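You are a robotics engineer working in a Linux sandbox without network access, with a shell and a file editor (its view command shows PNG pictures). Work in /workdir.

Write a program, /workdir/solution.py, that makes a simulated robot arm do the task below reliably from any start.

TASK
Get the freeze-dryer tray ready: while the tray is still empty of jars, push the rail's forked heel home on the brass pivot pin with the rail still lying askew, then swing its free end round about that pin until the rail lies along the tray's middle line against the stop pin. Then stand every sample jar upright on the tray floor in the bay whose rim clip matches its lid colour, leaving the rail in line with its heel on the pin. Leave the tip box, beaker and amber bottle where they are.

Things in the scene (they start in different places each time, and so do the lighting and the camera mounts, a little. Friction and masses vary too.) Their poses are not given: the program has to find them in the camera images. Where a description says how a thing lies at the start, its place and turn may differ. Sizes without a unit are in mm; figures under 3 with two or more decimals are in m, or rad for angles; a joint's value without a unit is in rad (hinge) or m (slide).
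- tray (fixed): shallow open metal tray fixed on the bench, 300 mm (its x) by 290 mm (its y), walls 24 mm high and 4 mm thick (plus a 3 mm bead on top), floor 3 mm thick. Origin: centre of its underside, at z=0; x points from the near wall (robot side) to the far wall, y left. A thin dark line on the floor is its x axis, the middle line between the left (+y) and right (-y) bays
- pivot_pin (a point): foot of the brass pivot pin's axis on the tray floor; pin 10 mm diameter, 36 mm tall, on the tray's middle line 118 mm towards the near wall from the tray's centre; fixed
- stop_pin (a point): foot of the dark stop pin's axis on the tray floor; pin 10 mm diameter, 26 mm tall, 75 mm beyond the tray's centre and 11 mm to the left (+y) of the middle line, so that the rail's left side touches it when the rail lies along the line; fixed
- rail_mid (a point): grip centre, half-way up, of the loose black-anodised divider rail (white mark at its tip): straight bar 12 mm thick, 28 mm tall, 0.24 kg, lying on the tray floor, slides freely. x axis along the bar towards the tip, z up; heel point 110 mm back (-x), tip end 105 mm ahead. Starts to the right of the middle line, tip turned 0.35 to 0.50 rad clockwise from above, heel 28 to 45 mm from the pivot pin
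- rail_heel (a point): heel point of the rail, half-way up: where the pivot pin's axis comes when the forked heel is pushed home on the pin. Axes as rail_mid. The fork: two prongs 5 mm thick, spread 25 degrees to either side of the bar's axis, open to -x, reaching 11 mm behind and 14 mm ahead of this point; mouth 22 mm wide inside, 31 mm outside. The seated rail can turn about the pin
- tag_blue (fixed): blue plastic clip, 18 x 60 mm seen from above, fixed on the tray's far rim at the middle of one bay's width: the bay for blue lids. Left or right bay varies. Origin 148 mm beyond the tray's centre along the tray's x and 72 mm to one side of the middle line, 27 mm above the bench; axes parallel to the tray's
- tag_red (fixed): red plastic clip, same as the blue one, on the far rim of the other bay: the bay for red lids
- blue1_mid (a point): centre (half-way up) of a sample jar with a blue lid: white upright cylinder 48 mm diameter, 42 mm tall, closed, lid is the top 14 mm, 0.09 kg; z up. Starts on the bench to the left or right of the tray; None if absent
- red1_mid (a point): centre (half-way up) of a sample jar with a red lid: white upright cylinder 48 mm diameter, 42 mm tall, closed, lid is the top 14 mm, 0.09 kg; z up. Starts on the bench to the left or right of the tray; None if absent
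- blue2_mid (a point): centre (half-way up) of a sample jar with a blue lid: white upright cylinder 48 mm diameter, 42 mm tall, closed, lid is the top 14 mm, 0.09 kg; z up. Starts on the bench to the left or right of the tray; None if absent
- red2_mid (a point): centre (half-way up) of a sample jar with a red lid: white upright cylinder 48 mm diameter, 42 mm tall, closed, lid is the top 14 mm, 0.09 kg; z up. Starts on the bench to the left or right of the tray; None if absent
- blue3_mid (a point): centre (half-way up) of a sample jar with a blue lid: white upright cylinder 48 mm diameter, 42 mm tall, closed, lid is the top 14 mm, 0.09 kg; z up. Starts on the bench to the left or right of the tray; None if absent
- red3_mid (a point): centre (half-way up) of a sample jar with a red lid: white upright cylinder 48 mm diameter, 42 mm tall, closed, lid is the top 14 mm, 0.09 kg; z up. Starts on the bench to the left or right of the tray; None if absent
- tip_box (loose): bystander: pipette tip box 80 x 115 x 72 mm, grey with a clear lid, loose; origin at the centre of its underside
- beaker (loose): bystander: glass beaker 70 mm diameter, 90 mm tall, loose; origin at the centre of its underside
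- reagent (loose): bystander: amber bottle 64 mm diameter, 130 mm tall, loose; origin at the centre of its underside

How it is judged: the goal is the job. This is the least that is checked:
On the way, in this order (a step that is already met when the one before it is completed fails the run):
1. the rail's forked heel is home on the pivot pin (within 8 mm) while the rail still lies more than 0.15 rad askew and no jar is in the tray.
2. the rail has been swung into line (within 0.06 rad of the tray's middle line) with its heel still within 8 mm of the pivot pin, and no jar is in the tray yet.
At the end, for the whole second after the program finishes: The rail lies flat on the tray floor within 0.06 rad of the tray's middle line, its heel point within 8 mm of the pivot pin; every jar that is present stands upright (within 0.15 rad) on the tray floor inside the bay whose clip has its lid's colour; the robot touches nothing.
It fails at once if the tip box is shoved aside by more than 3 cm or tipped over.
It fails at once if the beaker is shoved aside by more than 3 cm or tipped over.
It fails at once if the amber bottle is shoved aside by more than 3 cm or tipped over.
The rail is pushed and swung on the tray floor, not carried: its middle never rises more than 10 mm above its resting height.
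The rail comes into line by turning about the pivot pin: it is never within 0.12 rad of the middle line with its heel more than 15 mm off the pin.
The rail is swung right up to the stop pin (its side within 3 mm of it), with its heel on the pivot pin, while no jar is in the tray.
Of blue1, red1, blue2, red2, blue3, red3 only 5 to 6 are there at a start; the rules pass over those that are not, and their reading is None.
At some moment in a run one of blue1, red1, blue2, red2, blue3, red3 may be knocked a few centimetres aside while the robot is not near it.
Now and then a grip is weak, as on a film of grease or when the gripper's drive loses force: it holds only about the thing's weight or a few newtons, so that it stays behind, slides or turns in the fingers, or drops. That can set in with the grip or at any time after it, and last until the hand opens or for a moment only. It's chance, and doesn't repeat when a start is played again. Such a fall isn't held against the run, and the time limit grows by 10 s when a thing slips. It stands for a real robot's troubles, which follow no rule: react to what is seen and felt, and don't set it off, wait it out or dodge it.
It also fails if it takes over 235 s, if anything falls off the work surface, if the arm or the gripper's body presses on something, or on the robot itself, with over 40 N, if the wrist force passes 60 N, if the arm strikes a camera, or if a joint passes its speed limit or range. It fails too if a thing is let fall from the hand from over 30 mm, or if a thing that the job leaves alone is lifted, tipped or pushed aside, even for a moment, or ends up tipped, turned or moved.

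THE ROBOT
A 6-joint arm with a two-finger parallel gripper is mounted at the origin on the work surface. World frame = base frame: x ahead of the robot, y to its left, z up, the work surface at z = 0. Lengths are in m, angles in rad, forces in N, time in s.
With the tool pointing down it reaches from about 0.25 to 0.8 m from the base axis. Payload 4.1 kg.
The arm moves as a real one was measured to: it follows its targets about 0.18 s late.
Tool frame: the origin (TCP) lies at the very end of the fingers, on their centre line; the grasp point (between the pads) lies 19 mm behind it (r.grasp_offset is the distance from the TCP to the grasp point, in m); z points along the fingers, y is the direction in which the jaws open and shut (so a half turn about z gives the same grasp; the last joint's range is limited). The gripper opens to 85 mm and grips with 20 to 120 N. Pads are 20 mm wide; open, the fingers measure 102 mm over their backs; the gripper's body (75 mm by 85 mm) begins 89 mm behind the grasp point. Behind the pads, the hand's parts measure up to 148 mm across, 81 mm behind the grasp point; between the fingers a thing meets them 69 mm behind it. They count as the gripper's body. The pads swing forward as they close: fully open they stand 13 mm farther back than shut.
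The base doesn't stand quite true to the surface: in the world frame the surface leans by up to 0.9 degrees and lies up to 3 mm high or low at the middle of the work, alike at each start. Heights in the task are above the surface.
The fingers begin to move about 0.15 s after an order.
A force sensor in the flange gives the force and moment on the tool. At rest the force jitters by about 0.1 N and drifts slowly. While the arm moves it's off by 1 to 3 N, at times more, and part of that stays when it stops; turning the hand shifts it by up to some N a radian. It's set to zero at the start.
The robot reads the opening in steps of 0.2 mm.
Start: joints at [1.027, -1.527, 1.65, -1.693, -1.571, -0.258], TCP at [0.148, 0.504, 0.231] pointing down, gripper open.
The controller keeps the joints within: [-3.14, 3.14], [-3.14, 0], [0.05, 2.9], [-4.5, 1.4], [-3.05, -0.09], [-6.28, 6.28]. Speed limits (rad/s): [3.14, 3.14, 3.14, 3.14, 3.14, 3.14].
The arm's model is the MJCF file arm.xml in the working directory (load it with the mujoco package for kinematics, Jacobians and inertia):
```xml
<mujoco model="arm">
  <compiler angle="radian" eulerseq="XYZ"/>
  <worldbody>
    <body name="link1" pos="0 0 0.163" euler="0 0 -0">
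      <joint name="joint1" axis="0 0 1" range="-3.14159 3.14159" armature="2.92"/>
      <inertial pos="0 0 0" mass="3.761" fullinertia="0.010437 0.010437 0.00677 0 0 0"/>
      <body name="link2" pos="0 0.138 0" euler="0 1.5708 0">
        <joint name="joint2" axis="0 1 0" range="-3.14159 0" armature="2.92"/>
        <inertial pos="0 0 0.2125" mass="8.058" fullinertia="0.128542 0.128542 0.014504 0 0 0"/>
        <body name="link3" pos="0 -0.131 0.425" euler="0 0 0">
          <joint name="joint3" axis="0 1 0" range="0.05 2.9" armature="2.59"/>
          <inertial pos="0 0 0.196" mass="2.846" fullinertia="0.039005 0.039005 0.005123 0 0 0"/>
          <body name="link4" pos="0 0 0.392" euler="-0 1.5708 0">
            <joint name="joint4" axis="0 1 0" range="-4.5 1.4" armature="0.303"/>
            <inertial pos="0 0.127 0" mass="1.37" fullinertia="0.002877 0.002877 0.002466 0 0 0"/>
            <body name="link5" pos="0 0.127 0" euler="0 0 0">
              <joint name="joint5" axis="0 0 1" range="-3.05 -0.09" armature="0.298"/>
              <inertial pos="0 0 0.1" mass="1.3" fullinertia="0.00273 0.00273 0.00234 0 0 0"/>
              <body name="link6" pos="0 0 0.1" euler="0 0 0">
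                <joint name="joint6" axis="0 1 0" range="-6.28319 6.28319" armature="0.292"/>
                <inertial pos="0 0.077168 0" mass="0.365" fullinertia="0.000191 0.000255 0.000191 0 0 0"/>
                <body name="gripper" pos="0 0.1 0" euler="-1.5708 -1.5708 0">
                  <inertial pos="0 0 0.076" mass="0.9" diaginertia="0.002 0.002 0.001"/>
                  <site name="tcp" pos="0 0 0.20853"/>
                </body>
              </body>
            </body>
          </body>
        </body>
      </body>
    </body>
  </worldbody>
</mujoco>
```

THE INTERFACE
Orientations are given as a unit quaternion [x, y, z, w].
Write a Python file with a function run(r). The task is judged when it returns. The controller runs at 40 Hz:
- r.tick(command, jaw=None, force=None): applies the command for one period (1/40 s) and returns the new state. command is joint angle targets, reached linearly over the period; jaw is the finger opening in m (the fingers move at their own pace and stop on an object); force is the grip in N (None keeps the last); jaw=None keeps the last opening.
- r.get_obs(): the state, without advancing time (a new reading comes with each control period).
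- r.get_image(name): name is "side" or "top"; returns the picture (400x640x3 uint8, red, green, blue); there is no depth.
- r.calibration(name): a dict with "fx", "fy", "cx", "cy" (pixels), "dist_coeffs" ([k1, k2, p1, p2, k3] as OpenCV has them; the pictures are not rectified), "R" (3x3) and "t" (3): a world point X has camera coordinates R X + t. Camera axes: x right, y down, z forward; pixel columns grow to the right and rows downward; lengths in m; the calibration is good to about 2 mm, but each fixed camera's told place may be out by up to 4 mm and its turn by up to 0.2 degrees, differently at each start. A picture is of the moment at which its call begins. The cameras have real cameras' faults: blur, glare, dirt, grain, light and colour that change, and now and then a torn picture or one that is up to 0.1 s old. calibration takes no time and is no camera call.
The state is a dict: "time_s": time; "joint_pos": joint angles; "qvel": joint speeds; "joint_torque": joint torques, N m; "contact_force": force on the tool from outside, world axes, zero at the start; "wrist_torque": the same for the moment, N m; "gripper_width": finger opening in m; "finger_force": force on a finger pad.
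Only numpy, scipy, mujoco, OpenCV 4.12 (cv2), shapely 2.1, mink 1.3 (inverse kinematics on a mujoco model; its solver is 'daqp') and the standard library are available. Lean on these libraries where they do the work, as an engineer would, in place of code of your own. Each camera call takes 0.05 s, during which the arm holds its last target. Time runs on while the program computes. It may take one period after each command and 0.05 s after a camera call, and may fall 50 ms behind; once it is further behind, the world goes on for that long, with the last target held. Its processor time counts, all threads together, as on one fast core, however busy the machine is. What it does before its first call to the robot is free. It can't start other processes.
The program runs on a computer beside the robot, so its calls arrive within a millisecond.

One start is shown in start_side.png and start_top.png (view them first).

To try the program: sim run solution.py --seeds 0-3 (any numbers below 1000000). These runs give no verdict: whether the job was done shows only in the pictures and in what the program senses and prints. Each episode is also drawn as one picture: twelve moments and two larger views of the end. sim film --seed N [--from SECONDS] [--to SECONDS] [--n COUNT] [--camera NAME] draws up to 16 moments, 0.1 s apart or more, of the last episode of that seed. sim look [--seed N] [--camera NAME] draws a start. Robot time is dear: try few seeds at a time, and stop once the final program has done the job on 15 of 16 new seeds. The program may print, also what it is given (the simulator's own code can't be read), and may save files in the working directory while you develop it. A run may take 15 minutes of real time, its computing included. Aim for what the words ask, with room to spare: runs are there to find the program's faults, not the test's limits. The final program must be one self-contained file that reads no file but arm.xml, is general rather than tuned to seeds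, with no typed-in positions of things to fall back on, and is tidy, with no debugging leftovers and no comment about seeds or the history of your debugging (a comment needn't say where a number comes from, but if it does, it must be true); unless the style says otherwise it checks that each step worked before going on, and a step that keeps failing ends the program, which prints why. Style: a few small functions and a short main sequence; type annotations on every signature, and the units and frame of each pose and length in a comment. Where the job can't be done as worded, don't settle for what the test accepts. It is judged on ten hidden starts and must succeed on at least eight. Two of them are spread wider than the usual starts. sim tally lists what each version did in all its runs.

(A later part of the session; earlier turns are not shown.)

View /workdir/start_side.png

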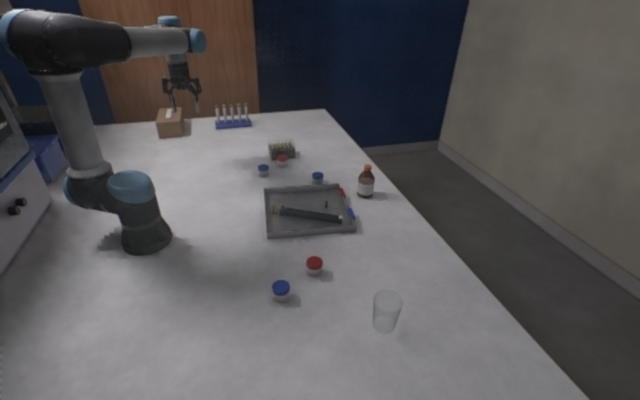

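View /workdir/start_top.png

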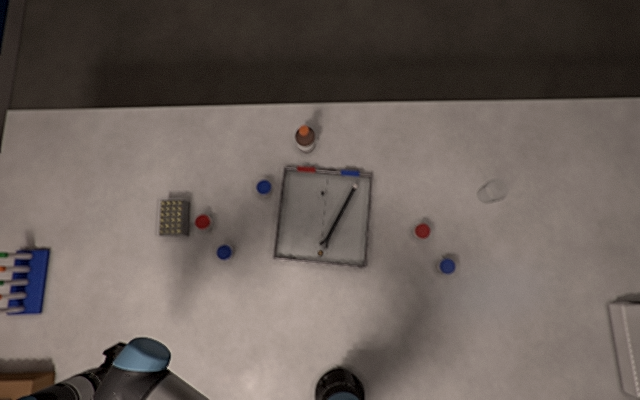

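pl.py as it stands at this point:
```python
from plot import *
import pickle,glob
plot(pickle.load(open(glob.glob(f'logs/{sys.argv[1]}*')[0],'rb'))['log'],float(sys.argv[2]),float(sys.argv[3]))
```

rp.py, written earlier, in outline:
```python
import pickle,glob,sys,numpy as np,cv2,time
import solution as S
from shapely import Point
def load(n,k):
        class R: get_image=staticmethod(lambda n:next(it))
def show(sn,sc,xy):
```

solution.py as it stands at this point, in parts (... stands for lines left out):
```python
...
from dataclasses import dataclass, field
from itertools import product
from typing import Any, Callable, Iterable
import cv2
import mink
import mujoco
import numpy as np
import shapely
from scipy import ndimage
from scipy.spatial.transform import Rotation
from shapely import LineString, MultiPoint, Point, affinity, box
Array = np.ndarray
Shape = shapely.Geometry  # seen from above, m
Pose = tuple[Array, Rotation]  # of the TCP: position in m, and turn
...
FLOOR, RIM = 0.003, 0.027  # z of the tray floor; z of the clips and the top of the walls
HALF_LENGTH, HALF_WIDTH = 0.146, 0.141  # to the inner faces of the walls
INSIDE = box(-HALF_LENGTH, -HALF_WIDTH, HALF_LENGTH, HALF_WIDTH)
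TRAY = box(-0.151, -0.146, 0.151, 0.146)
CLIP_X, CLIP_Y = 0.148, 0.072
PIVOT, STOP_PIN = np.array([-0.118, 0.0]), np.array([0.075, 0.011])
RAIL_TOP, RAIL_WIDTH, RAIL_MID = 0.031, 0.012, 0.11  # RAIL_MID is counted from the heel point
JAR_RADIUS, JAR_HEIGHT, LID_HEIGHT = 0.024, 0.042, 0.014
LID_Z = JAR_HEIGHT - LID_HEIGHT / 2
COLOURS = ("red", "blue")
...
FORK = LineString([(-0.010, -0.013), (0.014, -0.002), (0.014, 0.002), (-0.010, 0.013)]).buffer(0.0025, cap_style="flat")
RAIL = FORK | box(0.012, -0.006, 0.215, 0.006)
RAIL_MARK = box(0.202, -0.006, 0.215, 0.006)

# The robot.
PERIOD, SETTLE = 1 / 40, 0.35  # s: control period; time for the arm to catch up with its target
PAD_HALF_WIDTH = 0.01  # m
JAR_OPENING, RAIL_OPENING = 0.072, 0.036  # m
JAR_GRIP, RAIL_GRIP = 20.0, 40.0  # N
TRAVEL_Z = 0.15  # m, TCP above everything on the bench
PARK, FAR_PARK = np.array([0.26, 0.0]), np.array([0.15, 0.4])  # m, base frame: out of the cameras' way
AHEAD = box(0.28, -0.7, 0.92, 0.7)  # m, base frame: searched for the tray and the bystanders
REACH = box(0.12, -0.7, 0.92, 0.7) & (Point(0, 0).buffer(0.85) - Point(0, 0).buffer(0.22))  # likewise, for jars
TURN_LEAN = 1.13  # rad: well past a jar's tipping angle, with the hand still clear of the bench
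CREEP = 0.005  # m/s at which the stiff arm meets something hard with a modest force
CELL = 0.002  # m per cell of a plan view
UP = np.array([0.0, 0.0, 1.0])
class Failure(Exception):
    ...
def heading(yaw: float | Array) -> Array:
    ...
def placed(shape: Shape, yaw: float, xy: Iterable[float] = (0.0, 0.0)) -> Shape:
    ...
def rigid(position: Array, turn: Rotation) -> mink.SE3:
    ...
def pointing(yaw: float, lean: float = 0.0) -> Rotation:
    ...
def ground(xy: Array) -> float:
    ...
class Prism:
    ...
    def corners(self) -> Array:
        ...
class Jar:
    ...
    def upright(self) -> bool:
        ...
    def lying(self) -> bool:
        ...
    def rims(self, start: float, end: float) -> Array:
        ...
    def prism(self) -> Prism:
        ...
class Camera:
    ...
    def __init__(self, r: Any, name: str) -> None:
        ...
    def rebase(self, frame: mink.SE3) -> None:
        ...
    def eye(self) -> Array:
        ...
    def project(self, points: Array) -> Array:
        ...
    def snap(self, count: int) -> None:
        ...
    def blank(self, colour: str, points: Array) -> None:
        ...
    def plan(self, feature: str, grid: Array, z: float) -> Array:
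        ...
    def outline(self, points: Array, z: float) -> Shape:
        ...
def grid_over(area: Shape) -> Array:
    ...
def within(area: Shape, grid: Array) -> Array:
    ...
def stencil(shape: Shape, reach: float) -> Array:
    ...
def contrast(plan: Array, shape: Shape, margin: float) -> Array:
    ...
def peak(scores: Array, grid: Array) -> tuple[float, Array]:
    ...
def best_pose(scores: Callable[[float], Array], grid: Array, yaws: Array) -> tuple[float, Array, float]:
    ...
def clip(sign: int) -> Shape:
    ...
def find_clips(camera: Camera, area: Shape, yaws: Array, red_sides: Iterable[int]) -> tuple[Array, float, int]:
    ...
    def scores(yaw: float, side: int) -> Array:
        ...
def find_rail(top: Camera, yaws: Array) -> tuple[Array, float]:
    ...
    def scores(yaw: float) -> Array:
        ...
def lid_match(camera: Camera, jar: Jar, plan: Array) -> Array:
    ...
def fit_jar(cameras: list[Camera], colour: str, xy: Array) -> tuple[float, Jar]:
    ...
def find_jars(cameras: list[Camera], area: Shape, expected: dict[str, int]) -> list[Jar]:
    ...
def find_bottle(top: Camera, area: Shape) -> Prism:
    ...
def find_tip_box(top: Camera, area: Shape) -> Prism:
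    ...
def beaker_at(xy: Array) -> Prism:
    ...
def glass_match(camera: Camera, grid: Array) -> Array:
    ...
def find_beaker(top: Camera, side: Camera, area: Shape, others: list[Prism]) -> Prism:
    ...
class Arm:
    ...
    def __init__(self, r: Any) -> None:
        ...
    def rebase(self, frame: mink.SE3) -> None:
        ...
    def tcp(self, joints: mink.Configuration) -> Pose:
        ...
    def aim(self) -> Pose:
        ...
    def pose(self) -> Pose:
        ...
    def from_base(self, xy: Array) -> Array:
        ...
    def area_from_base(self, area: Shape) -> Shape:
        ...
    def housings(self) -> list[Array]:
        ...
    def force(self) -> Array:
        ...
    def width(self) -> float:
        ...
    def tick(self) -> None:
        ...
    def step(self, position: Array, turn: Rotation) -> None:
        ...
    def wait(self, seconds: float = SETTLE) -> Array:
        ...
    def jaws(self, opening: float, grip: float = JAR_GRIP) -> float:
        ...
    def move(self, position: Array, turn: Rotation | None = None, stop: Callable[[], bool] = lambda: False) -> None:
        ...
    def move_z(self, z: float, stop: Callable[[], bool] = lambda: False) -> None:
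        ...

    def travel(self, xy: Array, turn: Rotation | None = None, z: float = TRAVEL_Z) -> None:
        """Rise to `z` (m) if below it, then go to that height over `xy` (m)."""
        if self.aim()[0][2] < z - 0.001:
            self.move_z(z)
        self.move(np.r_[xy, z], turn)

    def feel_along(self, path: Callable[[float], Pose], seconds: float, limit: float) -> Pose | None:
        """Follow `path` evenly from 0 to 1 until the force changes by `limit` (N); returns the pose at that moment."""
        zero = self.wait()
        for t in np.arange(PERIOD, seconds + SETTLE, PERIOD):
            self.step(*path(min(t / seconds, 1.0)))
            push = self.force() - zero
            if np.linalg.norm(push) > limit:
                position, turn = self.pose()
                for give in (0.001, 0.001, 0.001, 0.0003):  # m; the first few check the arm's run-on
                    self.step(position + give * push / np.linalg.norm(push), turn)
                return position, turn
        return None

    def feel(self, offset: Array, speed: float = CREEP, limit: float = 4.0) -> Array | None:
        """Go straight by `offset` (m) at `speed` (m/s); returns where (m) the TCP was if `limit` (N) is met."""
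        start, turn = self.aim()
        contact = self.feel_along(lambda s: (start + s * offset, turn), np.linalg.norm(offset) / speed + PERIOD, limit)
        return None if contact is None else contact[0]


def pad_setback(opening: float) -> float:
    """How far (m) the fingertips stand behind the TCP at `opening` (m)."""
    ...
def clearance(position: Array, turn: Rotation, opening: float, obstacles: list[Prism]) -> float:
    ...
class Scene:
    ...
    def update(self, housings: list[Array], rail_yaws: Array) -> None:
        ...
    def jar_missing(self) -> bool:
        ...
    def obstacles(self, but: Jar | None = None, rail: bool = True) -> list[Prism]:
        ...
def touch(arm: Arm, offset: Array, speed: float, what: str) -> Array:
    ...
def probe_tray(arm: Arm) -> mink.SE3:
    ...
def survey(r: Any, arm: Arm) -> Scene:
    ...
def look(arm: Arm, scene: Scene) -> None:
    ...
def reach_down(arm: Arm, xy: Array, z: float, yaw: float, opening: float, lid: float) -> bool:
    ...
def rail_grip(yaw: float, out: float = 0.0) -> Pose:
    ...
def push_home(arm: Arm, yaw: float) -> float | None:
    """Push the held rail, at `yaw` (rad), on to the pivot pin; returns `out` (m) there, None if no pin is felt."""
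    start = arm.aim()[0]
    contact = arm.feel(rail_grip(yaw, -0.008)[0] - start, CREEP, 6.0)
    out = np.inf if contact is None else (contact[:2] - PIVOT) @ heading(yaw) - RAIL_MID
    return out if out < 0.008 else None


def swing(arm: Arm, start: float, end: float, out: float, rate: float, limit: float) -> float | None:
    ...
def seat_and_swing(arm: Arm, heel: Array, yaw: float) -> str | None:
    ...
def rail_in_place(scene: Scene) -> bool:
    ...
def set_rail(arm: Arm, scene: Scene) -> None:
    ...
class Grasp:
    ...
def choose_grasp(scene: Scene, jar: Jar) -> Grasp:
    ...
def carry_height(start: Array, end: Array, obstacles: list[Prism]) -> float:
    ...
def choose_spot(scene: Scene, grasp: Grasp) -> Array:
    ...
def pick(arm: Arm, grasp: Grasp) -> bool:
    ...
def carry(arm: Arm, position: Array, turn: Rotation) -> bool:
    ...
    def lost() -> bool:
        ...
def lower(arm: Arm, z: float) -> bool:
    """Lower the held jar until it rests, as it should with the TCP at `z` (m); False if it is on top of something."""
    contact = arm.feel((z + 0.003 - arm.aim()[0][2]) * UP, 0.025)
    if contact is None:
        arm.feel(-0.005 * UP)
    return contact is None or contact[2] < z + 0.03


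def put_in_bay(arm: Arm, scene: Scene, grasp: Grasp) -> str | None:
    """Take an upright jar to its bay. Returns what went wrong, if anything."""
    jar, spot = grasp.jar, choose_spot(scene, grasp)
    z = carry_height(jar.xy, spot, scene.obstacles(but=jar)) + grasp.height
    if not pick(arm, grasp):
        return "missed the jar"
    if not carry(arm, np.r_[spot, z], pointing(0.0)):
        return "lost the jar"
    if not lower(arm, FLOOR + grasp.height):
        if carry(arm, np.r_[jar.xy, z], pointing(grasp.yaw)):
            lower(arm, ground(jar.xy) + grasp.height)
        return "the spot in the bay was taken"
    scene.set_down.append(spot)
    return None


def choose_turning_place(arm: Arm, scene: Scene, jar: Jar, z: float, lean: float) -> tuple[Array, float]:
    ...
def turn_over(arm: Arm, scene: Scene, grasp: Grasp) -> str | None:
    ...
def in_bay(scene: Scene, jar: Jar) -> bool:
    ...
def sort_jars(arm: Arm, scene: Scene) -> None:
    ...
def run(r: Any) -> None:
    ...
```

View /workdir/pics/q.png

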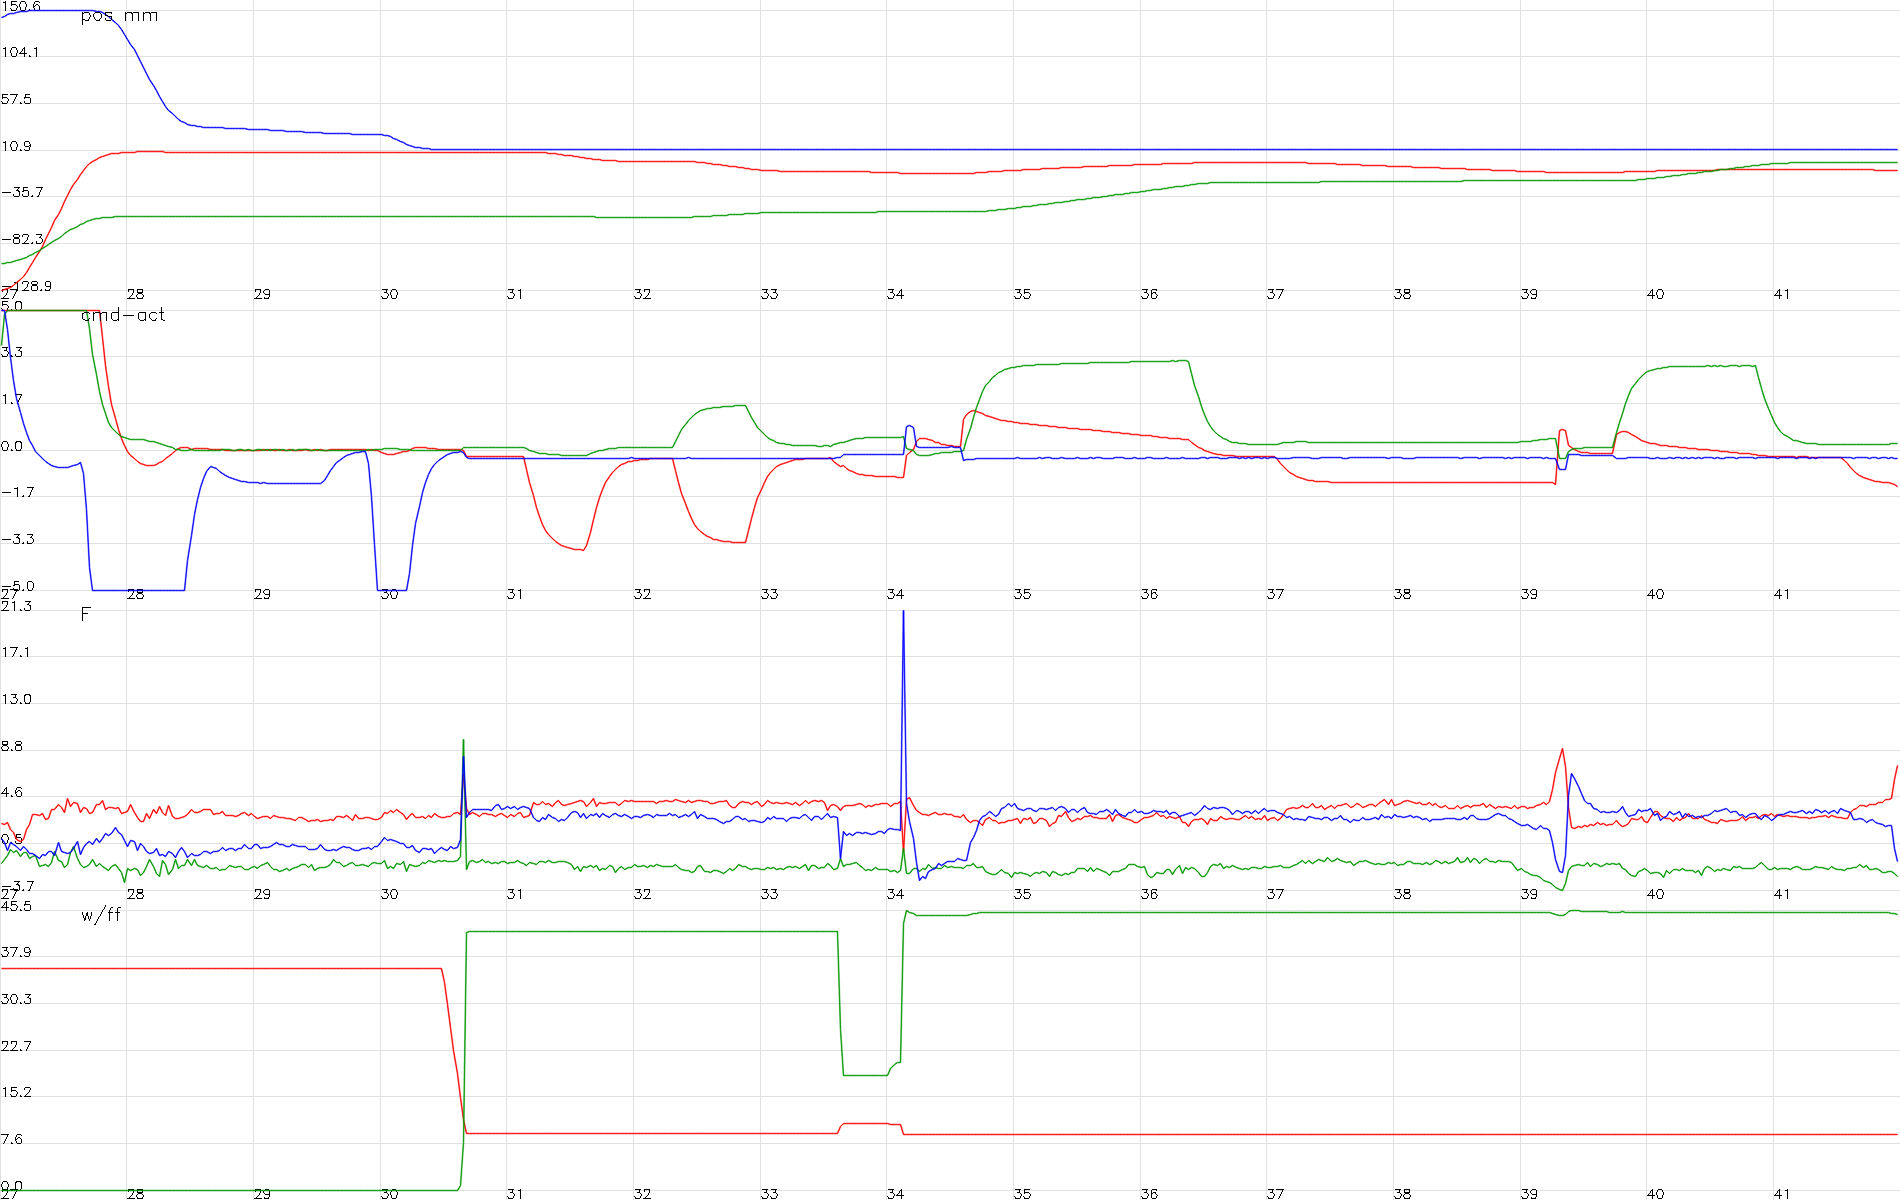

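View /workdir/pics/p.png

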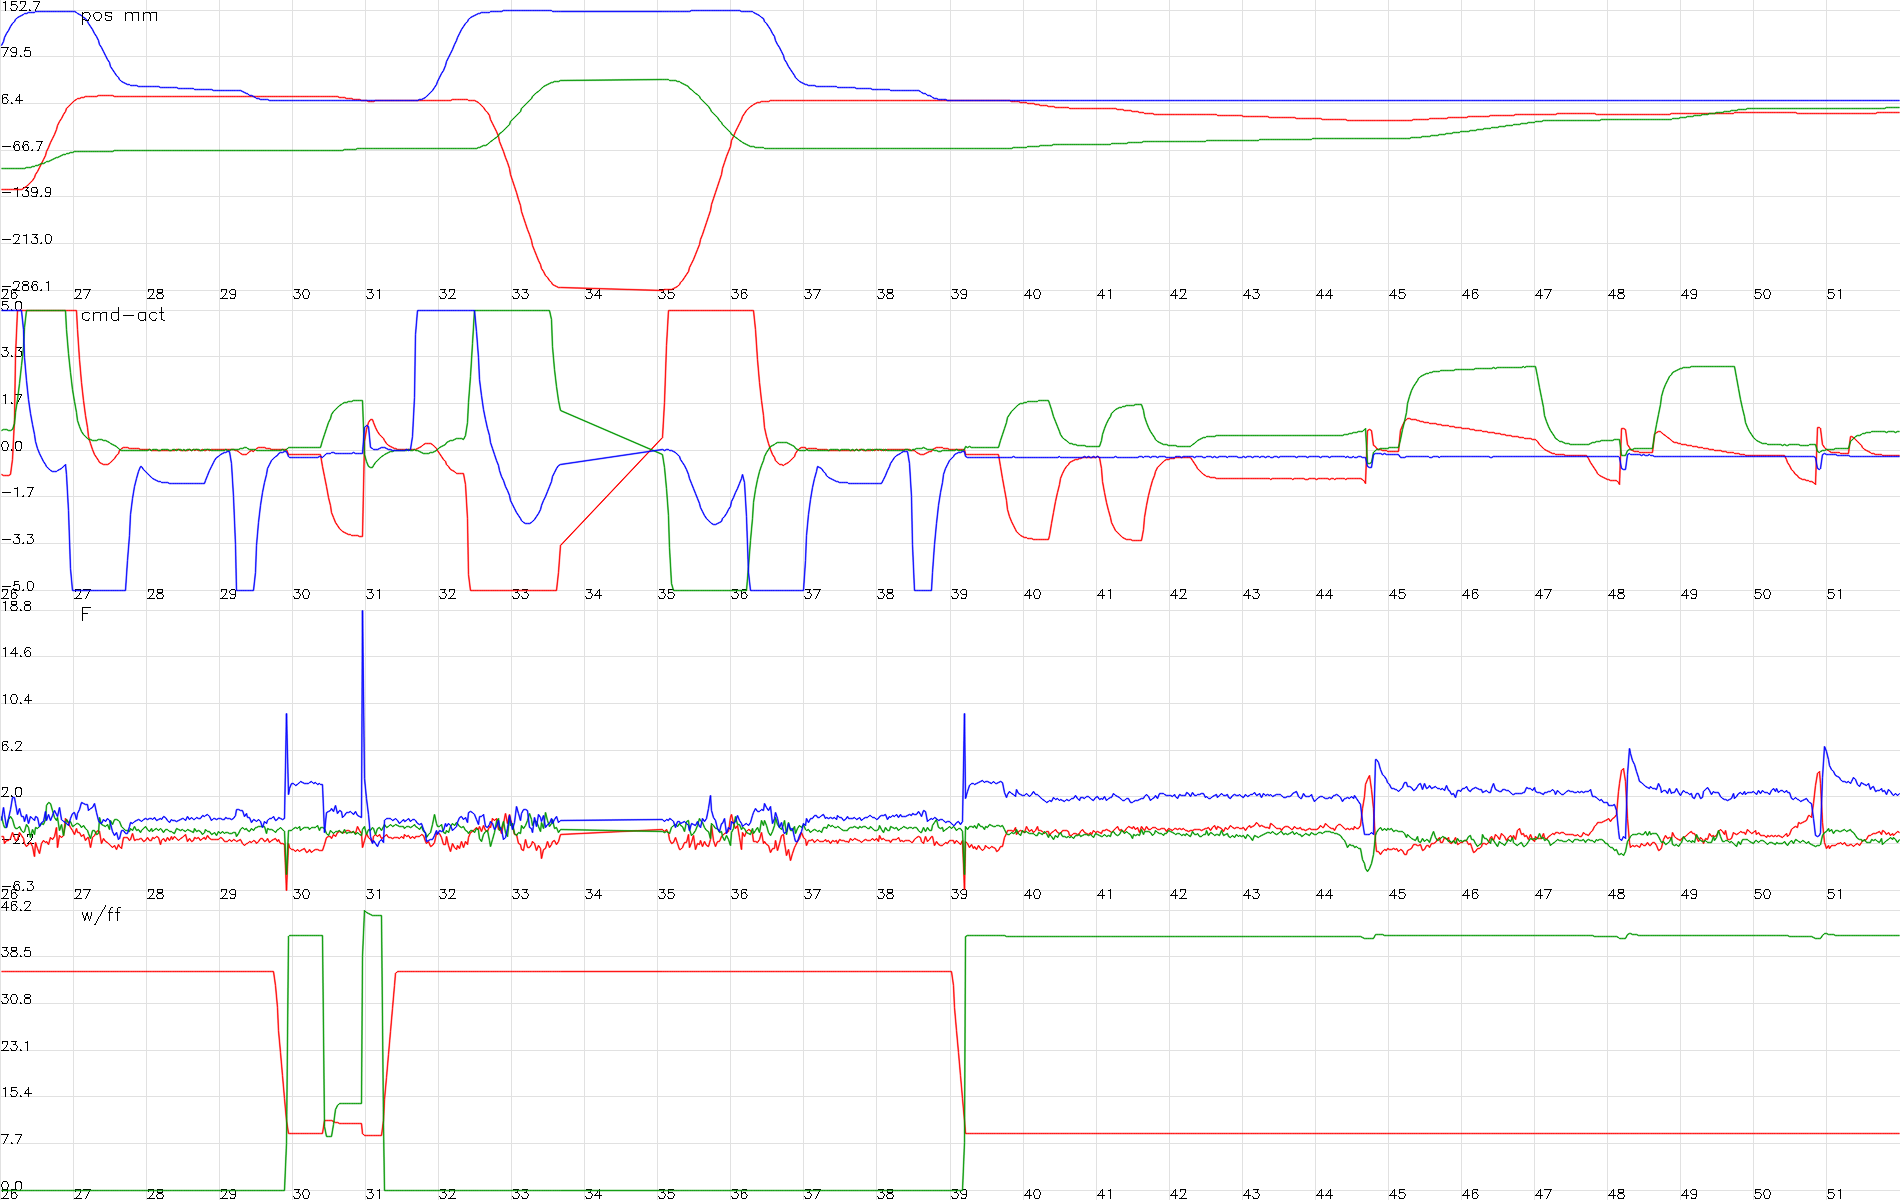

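```bash
cd /workdir; python3 - <<'E'
s=open('solution.py').read()
def rep(a,b,n=1):
    global s
    assert s.count(a)==n,(a,s.count(a)); s=s.replace(a,b)
a=s.index("    def feel_along");b=s.index("    def feel(")
s=s[:a]+'''    def feel_along(self, path: Callable[[float], Pose], seconds: float, limit: float) -> Pose | None:
        """Follow the nearly straight `path` from 0 to 1 until `limit` (N) opposes it; returns the pose then."""
        chord = path(1.0)[0] - path(0.0)[0]
        length = np.linalg.norm(chord) + 1e-9
        back, stride = -chord / length, length * PERIOD / seconds  # unit vector; m per period
        zero = self.wait()
        for t in np.arange(PERIOD, seconds + SETTLE, PERIOD):
            self.step(*path(min(t / seconds, 1.0)))
            push = self.force() - zero
            if push @ back > limit or np.linalg.norm(push) > 30:
                position, turn = self.pose()
                for give in (0.001, 0.001, 0.001, 0.0002):  # m; the first few check the arm's run-on
                    self.step(position + (stride + give) * back, turn)
                return position, turn
        return None

'''+s[b:]
a=s.index("    contact = arm.feel((z + 0.003");b=s.index("def put_in_bay")
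s=s[:a]+'''    while arm.aim()[0][2] > z + 0.004:
        early = arm.feel((z + 0.003 - arm.aim()[0][2]) * UP, 0.025) is not None
        if early and arm.feel(-0.004 * UP) is not None:  # felt twice: the jar has slid down, or the spot is taken
            return arm.aim()[0][2] < z + 0.03
    arm.feel((z - 0.002 - arm.aim()[0][2]) * UP)
    return True


'''+s[b:]
rep("20.0, 40.0","20.0, 28.0")
rep("CREEP, 6.0)","CREEP, 5.0)")
open('solution.py','w').write(s)
E
cat > e3.py <<'E'
def main(r):
    arm=Arm(r);sc=survey(r,arm);set_rail(arm,sc)
    def odd(): return [j for j in sc.jars if not j.upright()]
    # lay a jar down, then leave it lying along the inside of the left wall
    g=max((choose_grasp(sc,j) for j in sc.jars if j.colour=='red'),key=lambda g:g.gap)
    turn_over(arm,sc,g);look(arm,sc)
    g=choose_grasp(sc,odd()[0]);a=np.arctan2(*g.jar.axis[1::-1]);g.yaw=a%np.pi-np.pi/2;g.span=JAR_HEIGHT
    print('pick',pick(arm,g));carry(arm,np.array([0,.114,.075]),pointing(np.pi/2));print(lower(arm,.011));arm.jaws(JAR_OPENING)
    # push the rail askew
    arm.opening=RAIL_OPENING;reach_down(arm,PIVOT+[.11,0],.011,0,RAIL_OPENING,RAIL_TOP);arm.jaws(0,28);_sw(arm,0,-.1,.003,.15,15);arm.jaws(RAIL_OPENING)
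    look(arm,sc)
    f=Scene.update
    def only(s,*a):
        f(s,*a);s.set_down+=[]
    global in_bay
    ib=in_bay;keep=[j.xy for j in sc.jars if j.upright()]
    in_bay=lambda s,j: ib(s,j) or any(np.linalg.norm(j.xy-k)<.01 for k in keep)
    sort_jars(arm,sc);print('ok')
E
cat solution.py hook.py e3.py > x.py; sim run x.py --seeds 7-8; sim tally | tail -2
```

```text
seed 7: ran (128.87 s, 9.37 s of it while the program computed)
  peaks (forces smoothed over 0.04 s; joint_speed as a share of its limit): {'wrist_N': 20.99, 'joint_speed': 0.67}
  printed:
    t24 rail [ 32.1 -19. ] -0.342 r-46,-363 r38,-311 r-138,-402 b-12,222 b77,200
     home 0.3 home 0.3 home 0.2 stop 0.0078
    t46 rail [ 0.2 -1. ] -0.008 r-138,-401 r-47,-363 r-6,-337 b-12,222 b77,200
    t61 rail [ 0.4 -1.4] 0.0 r-159,-443[-0.5 -0.9  0. ] r-47,-363 r-6,-337 b-12,222 b77,200
    pick True
    False
    t80 rail [ 3.5 -2.2] -0.094 r-165,-455[-0.5 -0.9  0. ] r-47,-363 r-6,-337 b-12,222 b77,200
    t98 rail [ 3.5 -2.1] -0.096 r-156,-446 r-47,-363 r-6,-337 b-12,222 b77,200
    t112 rail [ 3.6 -1.9] -0.098 r-0,75 r-47,-363 r-6,-337 b77,200 b-12,222
     home -1.1 home -1.2 stop 0.0078
    t125 rail [ 0.2 -0.9] -0.01 r-0,75 r-47,-363 r-6,-337 b-12,222 b77,200
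    the rail had been moved
    t127 rail [ 0.3 -1.1] -0.008 r-0,75 r-47,-363 r-6,-337 b-12,222 b77,200
    ok
    log 012_298
seed 8: stopped at 81.26 s: the force at the wrist passed 60 N (81.26 s, 5.38 s of it while the program computed)
  peaks (forces smoothed over 0.04 s; joint_speed as a share of its limit): {'wrist_N': 61.13, 'joint_speed': 0.59}
  printed:
    t24 rail [26.6 -8.7] -0.468 r27,309 r-5,-417 r-19,-503 b43,229 b72,-307
     home -4.1 home -4.1 home -4.2 stop 0.0071
    t47 rail [-1.8  1.3] -0.008 r-5,-417 r-19,-503 r25,319 b72,-307 b55,276
    t64 rail [-2.1  0.7] 0.0 r-135,-501[-0.7 -0.7  0. ] r-19,-503 r25,319 b72,-307 b55,276
    pick True
    True
    log 011_298
seed 7 drawn, picture: /workdir/pics/film_50_7.png
seed 8 drawn, picture: /workdir/pics/film_50_8.png
2 run
version 9, x.py: 2 runs, on seeds 7-8; peak wrist force 61 N, highest fall 2 mm, largest shift of a thing to be left alone 0 mm
The program as it stands hasn't run.
```

```bash
cd /workdir; python3 pl.py 011 64 82; mv pics/p.png pics/q.png; python3 pl.py 012 61 80
```

View /workdir/pics/q.png

View /workdir/pics/p.png

View /workdir/pics/film_50_8.png

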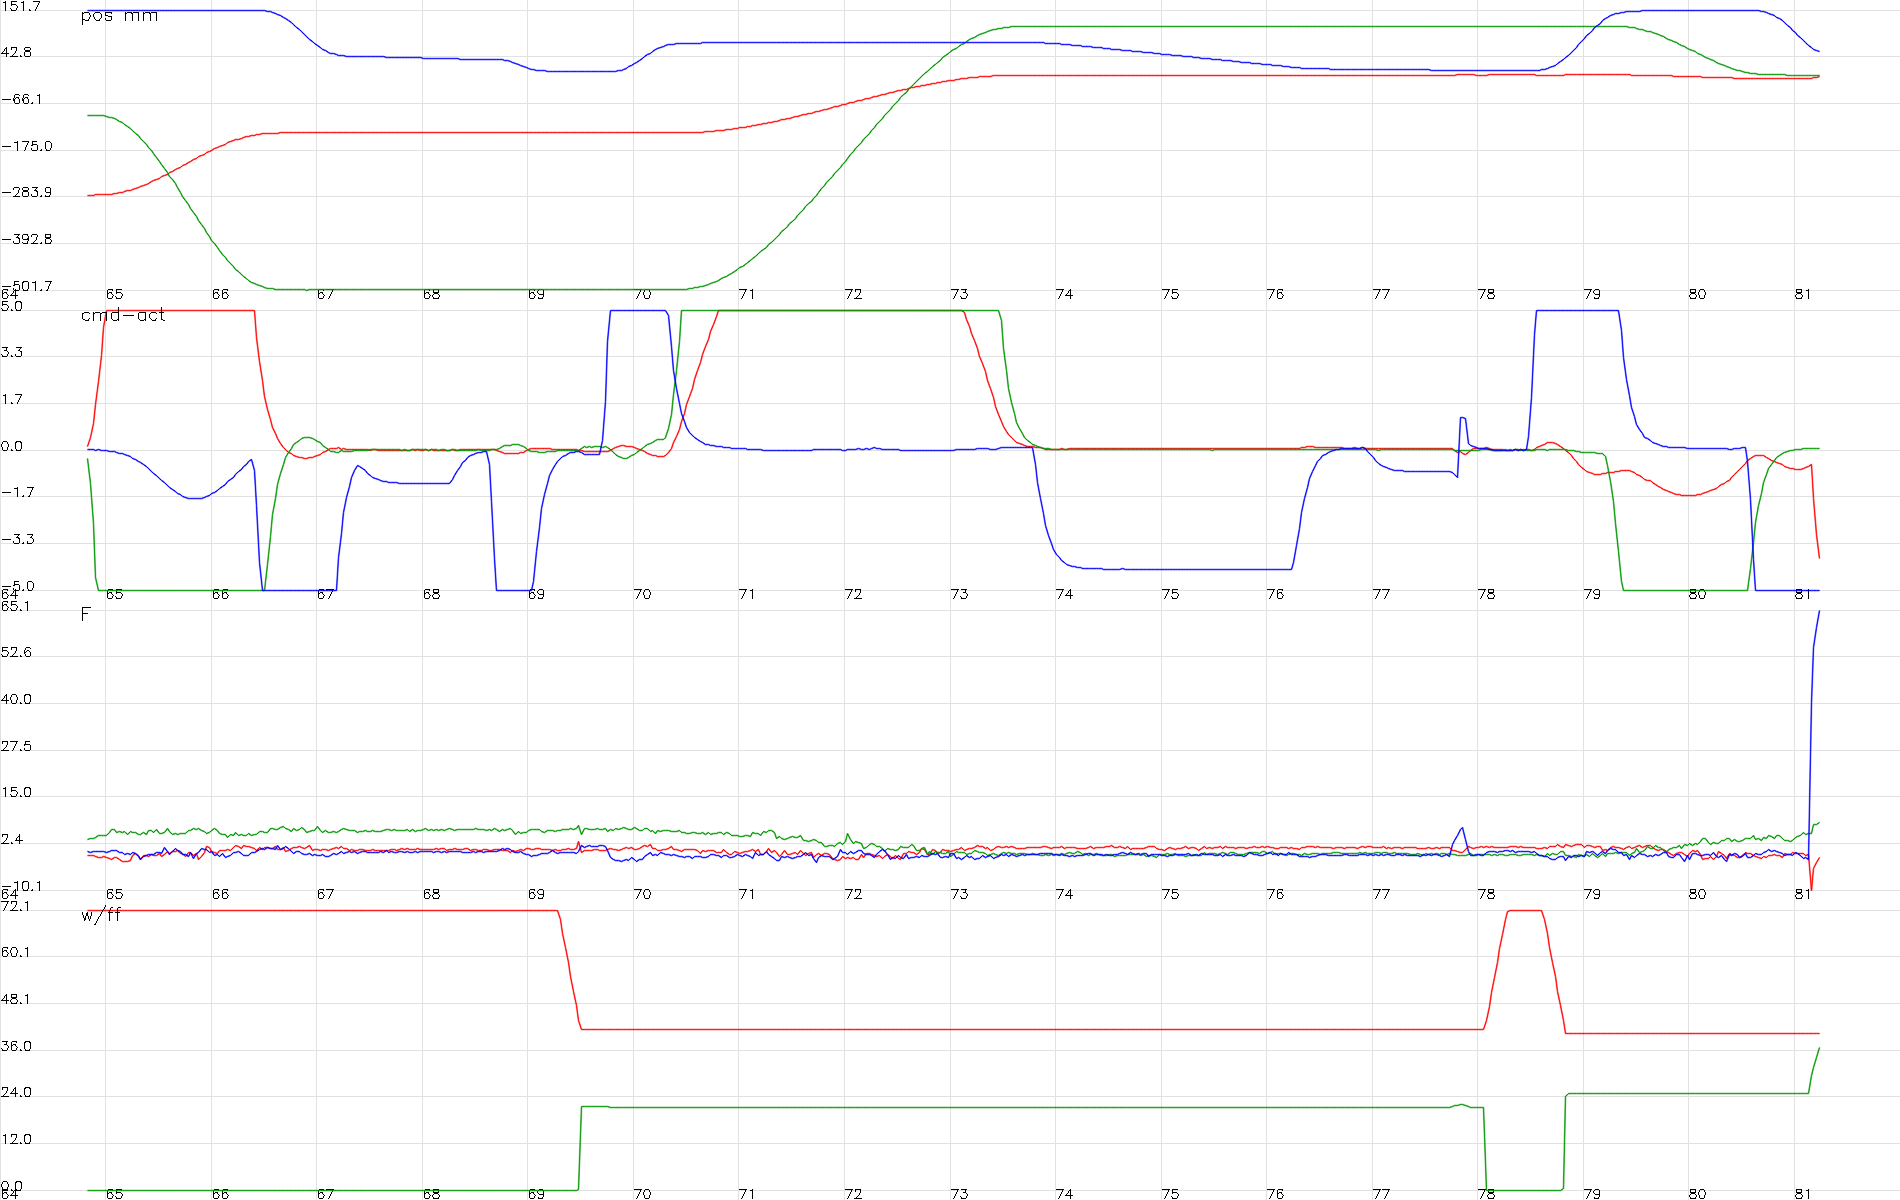

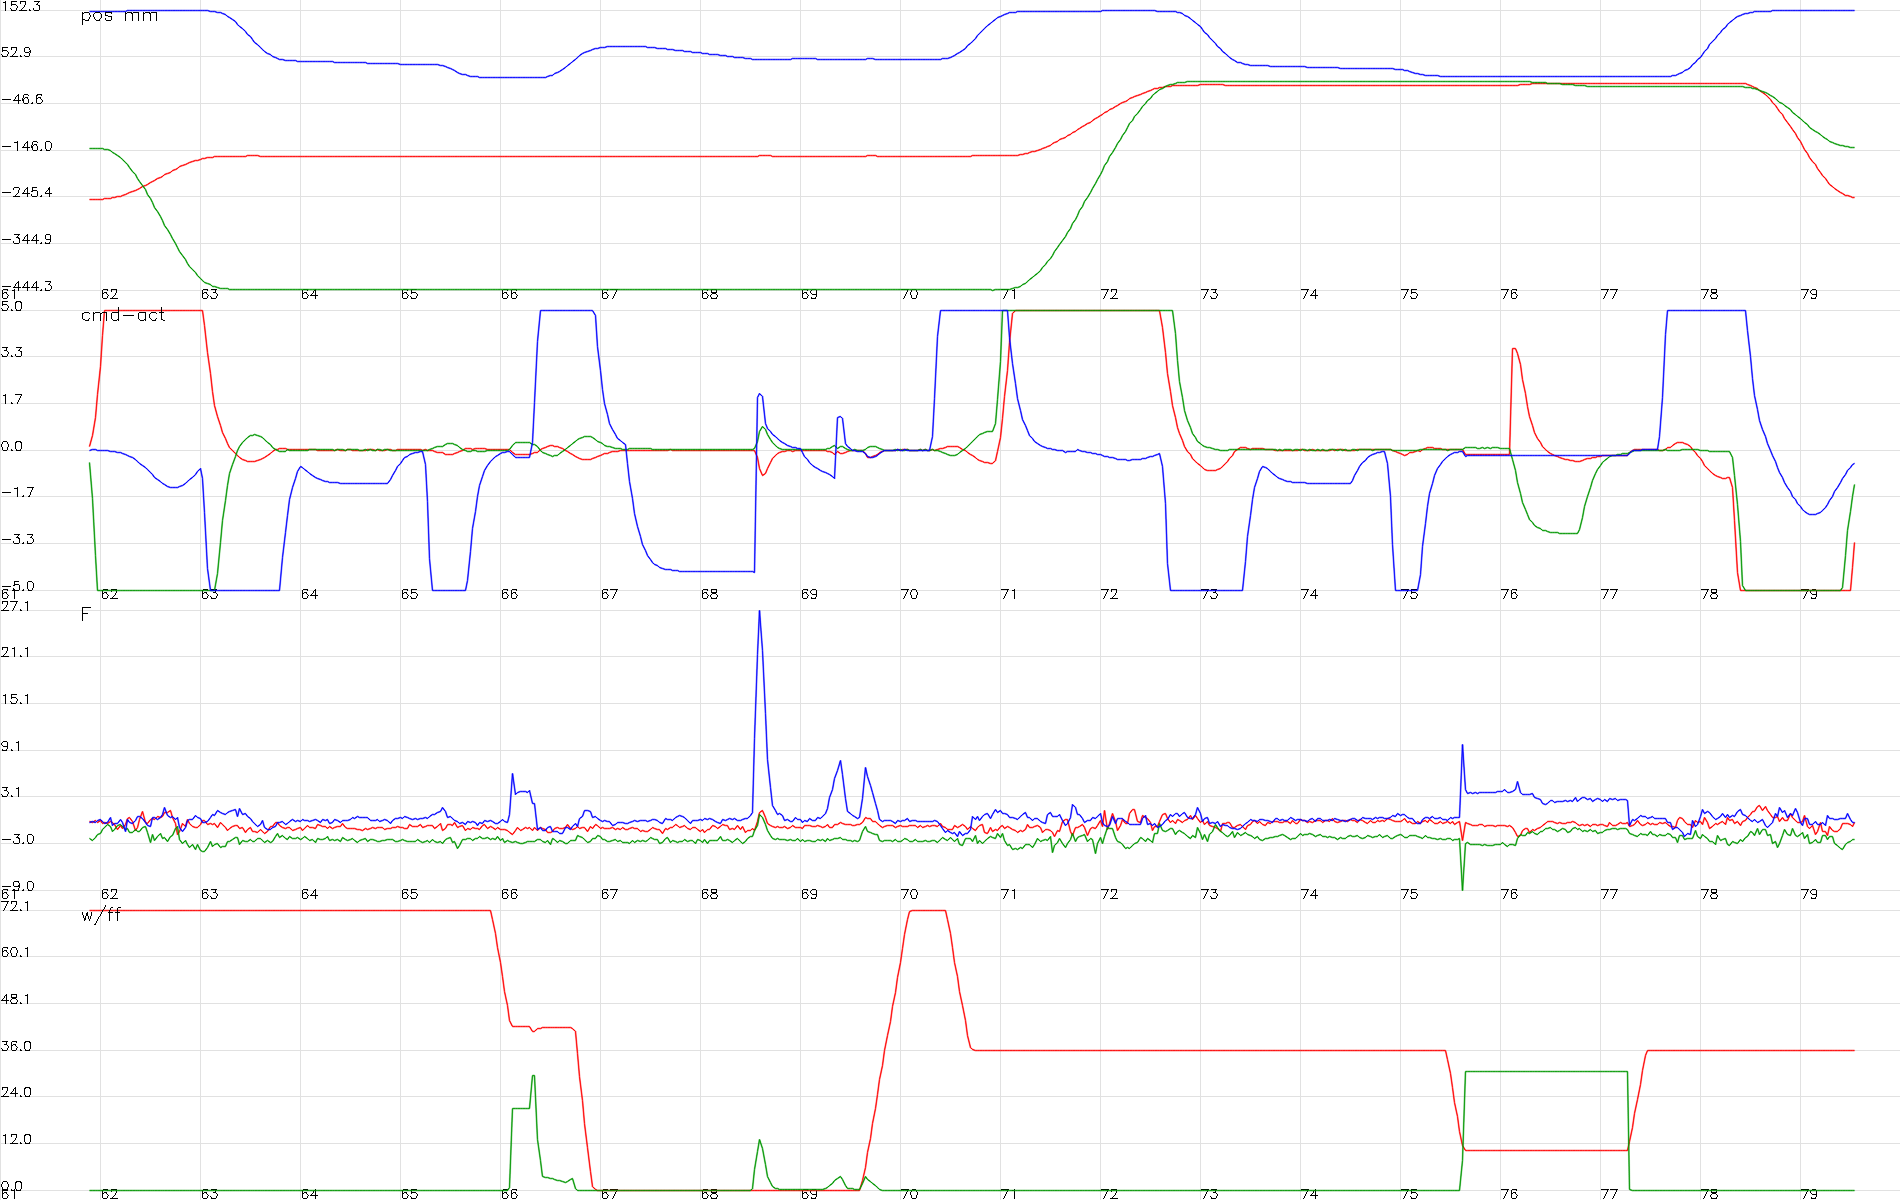

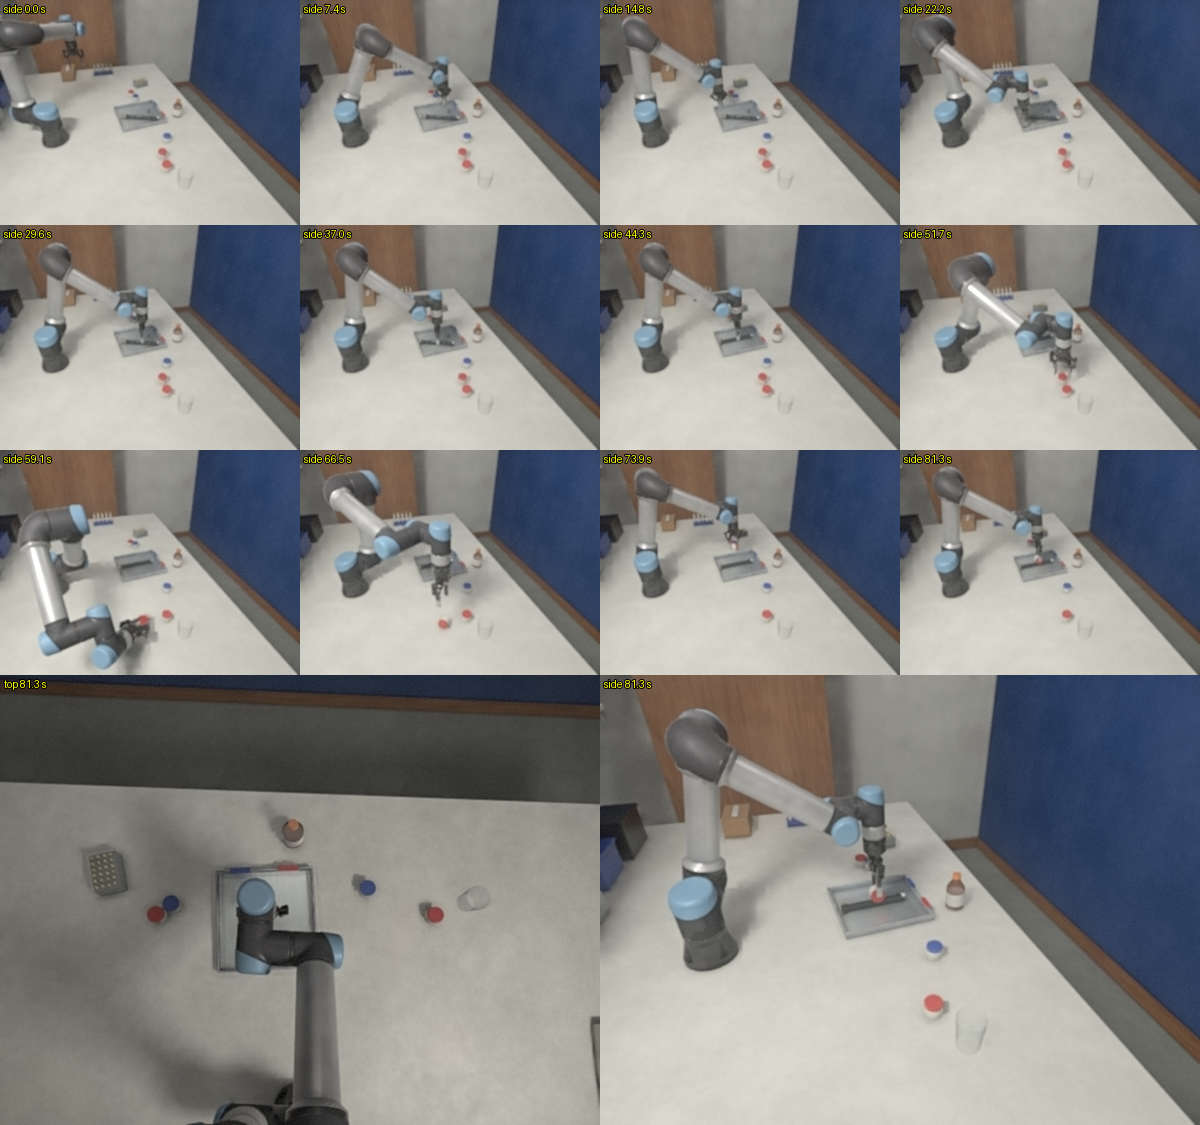

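```bash
cd /workdir; cat > t4.py <<'E'
from rp import *
outs={'004':-.3,'006':.1,'005':-.5,'003':-1.9,'010':-2.9,'007':-1.7,'008':-1.1,'009':-1.5,'012':.3,'011':-4.1}
cases=[];ims=[]
for n,o in outs.items():
    for k in (0,2 if n=='009' else 1):
        if k==0 and n in('009',):continue
        sc,sn=load(n,k)
        if k==0:
            h,y=S.find_rail(sc.top,np.arange(-.8,0,.04));tr=h-o/1000*S.heading(y)
        else: tr,y=S.PIVOT+[.0003,0],.002
        cases.append((sc.top,tr,y))
        g=np.dstack(np.meshgrid(np.arange(-.03,.235,.0005),np.arange(-.025,.025,.0005)));R=np.array([S.heading(y),S.heading(y+np.pi/2)])
        p=-sc.top.plan('dark',g@R+tr,.031);p=cv2.cvtColor(cv2.normalize(p,None,0,255,cv2.NORM_MINMAX).astype('u1'),cv2.COLOR_GRAY2BGR)
        for x in(-.011,0,.202,.215):cv2.line(p,(int((x+.03)/.0005),0),(int((x+.03)/.0005),25),(0,0,255))
        ims.append(p)
ims.append(ims[0]*0);cv2.imwrite('pics/a.png',np.vstack([np.hstack(ims[i:i+2]) for i in range(0,20,2)]))
def fit(top,y0,wf,wm,z,m0):
    grid=S.grid_over(S.box(-.17,-.17,.17,.17));dark=top.plan('dark',grid,z);pos=(np.abs(grid)<(.06,.11)).all(2);M=S.box(m0,-.006,.215,.006)
    f=lambda yaw:pos*sum(w*S.contrast(dark,S.placed(p,yaw,-.11*S.heading(yaw)),.005) for p,w in((S.RAIL-M,1),(S.FORK,wf),(M,-wm)))
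    s,m,y=S.best_pose(f,grid,y0+np.array([-.02,.02]));return m-.11*S.heading(y)
for a in[(.3,.3,.028,.202),(.3,.3,.031,.202),(.1,.3,.028,.202),(0,.3,.028,.202),(.3,.6,.028,.202),(.3,.3,.028,.199),(.1,.3,.028,.199),(.1,.15,.028,.199)]:
    e=np.array([(fit(t,y,*a)-tr)@S.heading(y)*1000 for t,tr,y in cases]);print(a,e.mean().round(1),e.std().round(1),e.round(1))
E
python3 t4.py
```

View /workdir/pics/a.png

```text
(0.3, 0.3, 0.028, 0.202) -1.1 1.5 [-0.2  0.4  0.  -0.1 -0.4 -0.9 -1.8 -0.8 -2.9 -1.7 -1.7 -1.5 -1.1  0.2
 -0.4  0.3  0.  -6.2 -2.4]
(0.3, 0.3, 0.031, 0.202) -1.8 1.5 [-0.9 -0.1 -0.7 -0.4 -2.6 -1.4 -2.  -1.3 -3.3 -2.  -3.7 -1.9 -1.8 -0.2
 -0.9 -0.5 -0.4 -6.5 -2.8]
(0.1, 0.3, 0.028, 0.202) -1.0 1.6 [ 0.   0.6  0.3  0.1 -0.5 -0.8 -1.7 -0.6 -2.8 -1.6 -1.4 -1.6 -0.7  0.4
 -0.6  0.7  0.4 -6.3 -2.5]
(0, 0.3, 0.028, 0.202) -0.6 1.4 [ 0.1  0.9  0.5  0.1 -0.6 -0.8 -1.5 -0.6 -2.8 -1.7 -1.  -1.7  2.   0.4
 -0.8  1.   1.  -3.6 -2.5]
(0.3, 0.6, 0.028, 0.202) -0.8 1.3 [ 0.4  0.7  0.3 -0.1 -0.6 -0.8 -1.5 -0.5 -2.6 -1.6 -1.6 -1.5 -0.2  0.4
 -0.6  0.9  0.5 -4.1 -2.3]
(0.3, 0.3, 0.028, 0.199) 0.0 1.3 [ 0.6  1.7  0.9  1.5  0.6  0.6 -1.4  0.2 -2.1 -0.4 -0.7 -0.1 -0.4  1.4
  0.8  1.   0.7 -3.2 -1.3]
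(0.1, 0.3, 0.028, 0.199) 0.8 1.5 [ 2.8  2.2  1.3  1.8  0.7  1.   1.4  0.8 -1.8 -0.2 -0.4  0.1  2.6  2.1
  0.9  1.6  1.6 -3.  -1. ]
(0.1, 0.15, 0.028, 0.199) 0.1 1.5 [ 2.5  1.8  1.   1.6  0.7  0.7 -1.6  0.1 -2.6 -0.4 -0.6 -0.1 -0.9  1.6
  0.9  0.9  0.8 -3.2 -1.3]
```

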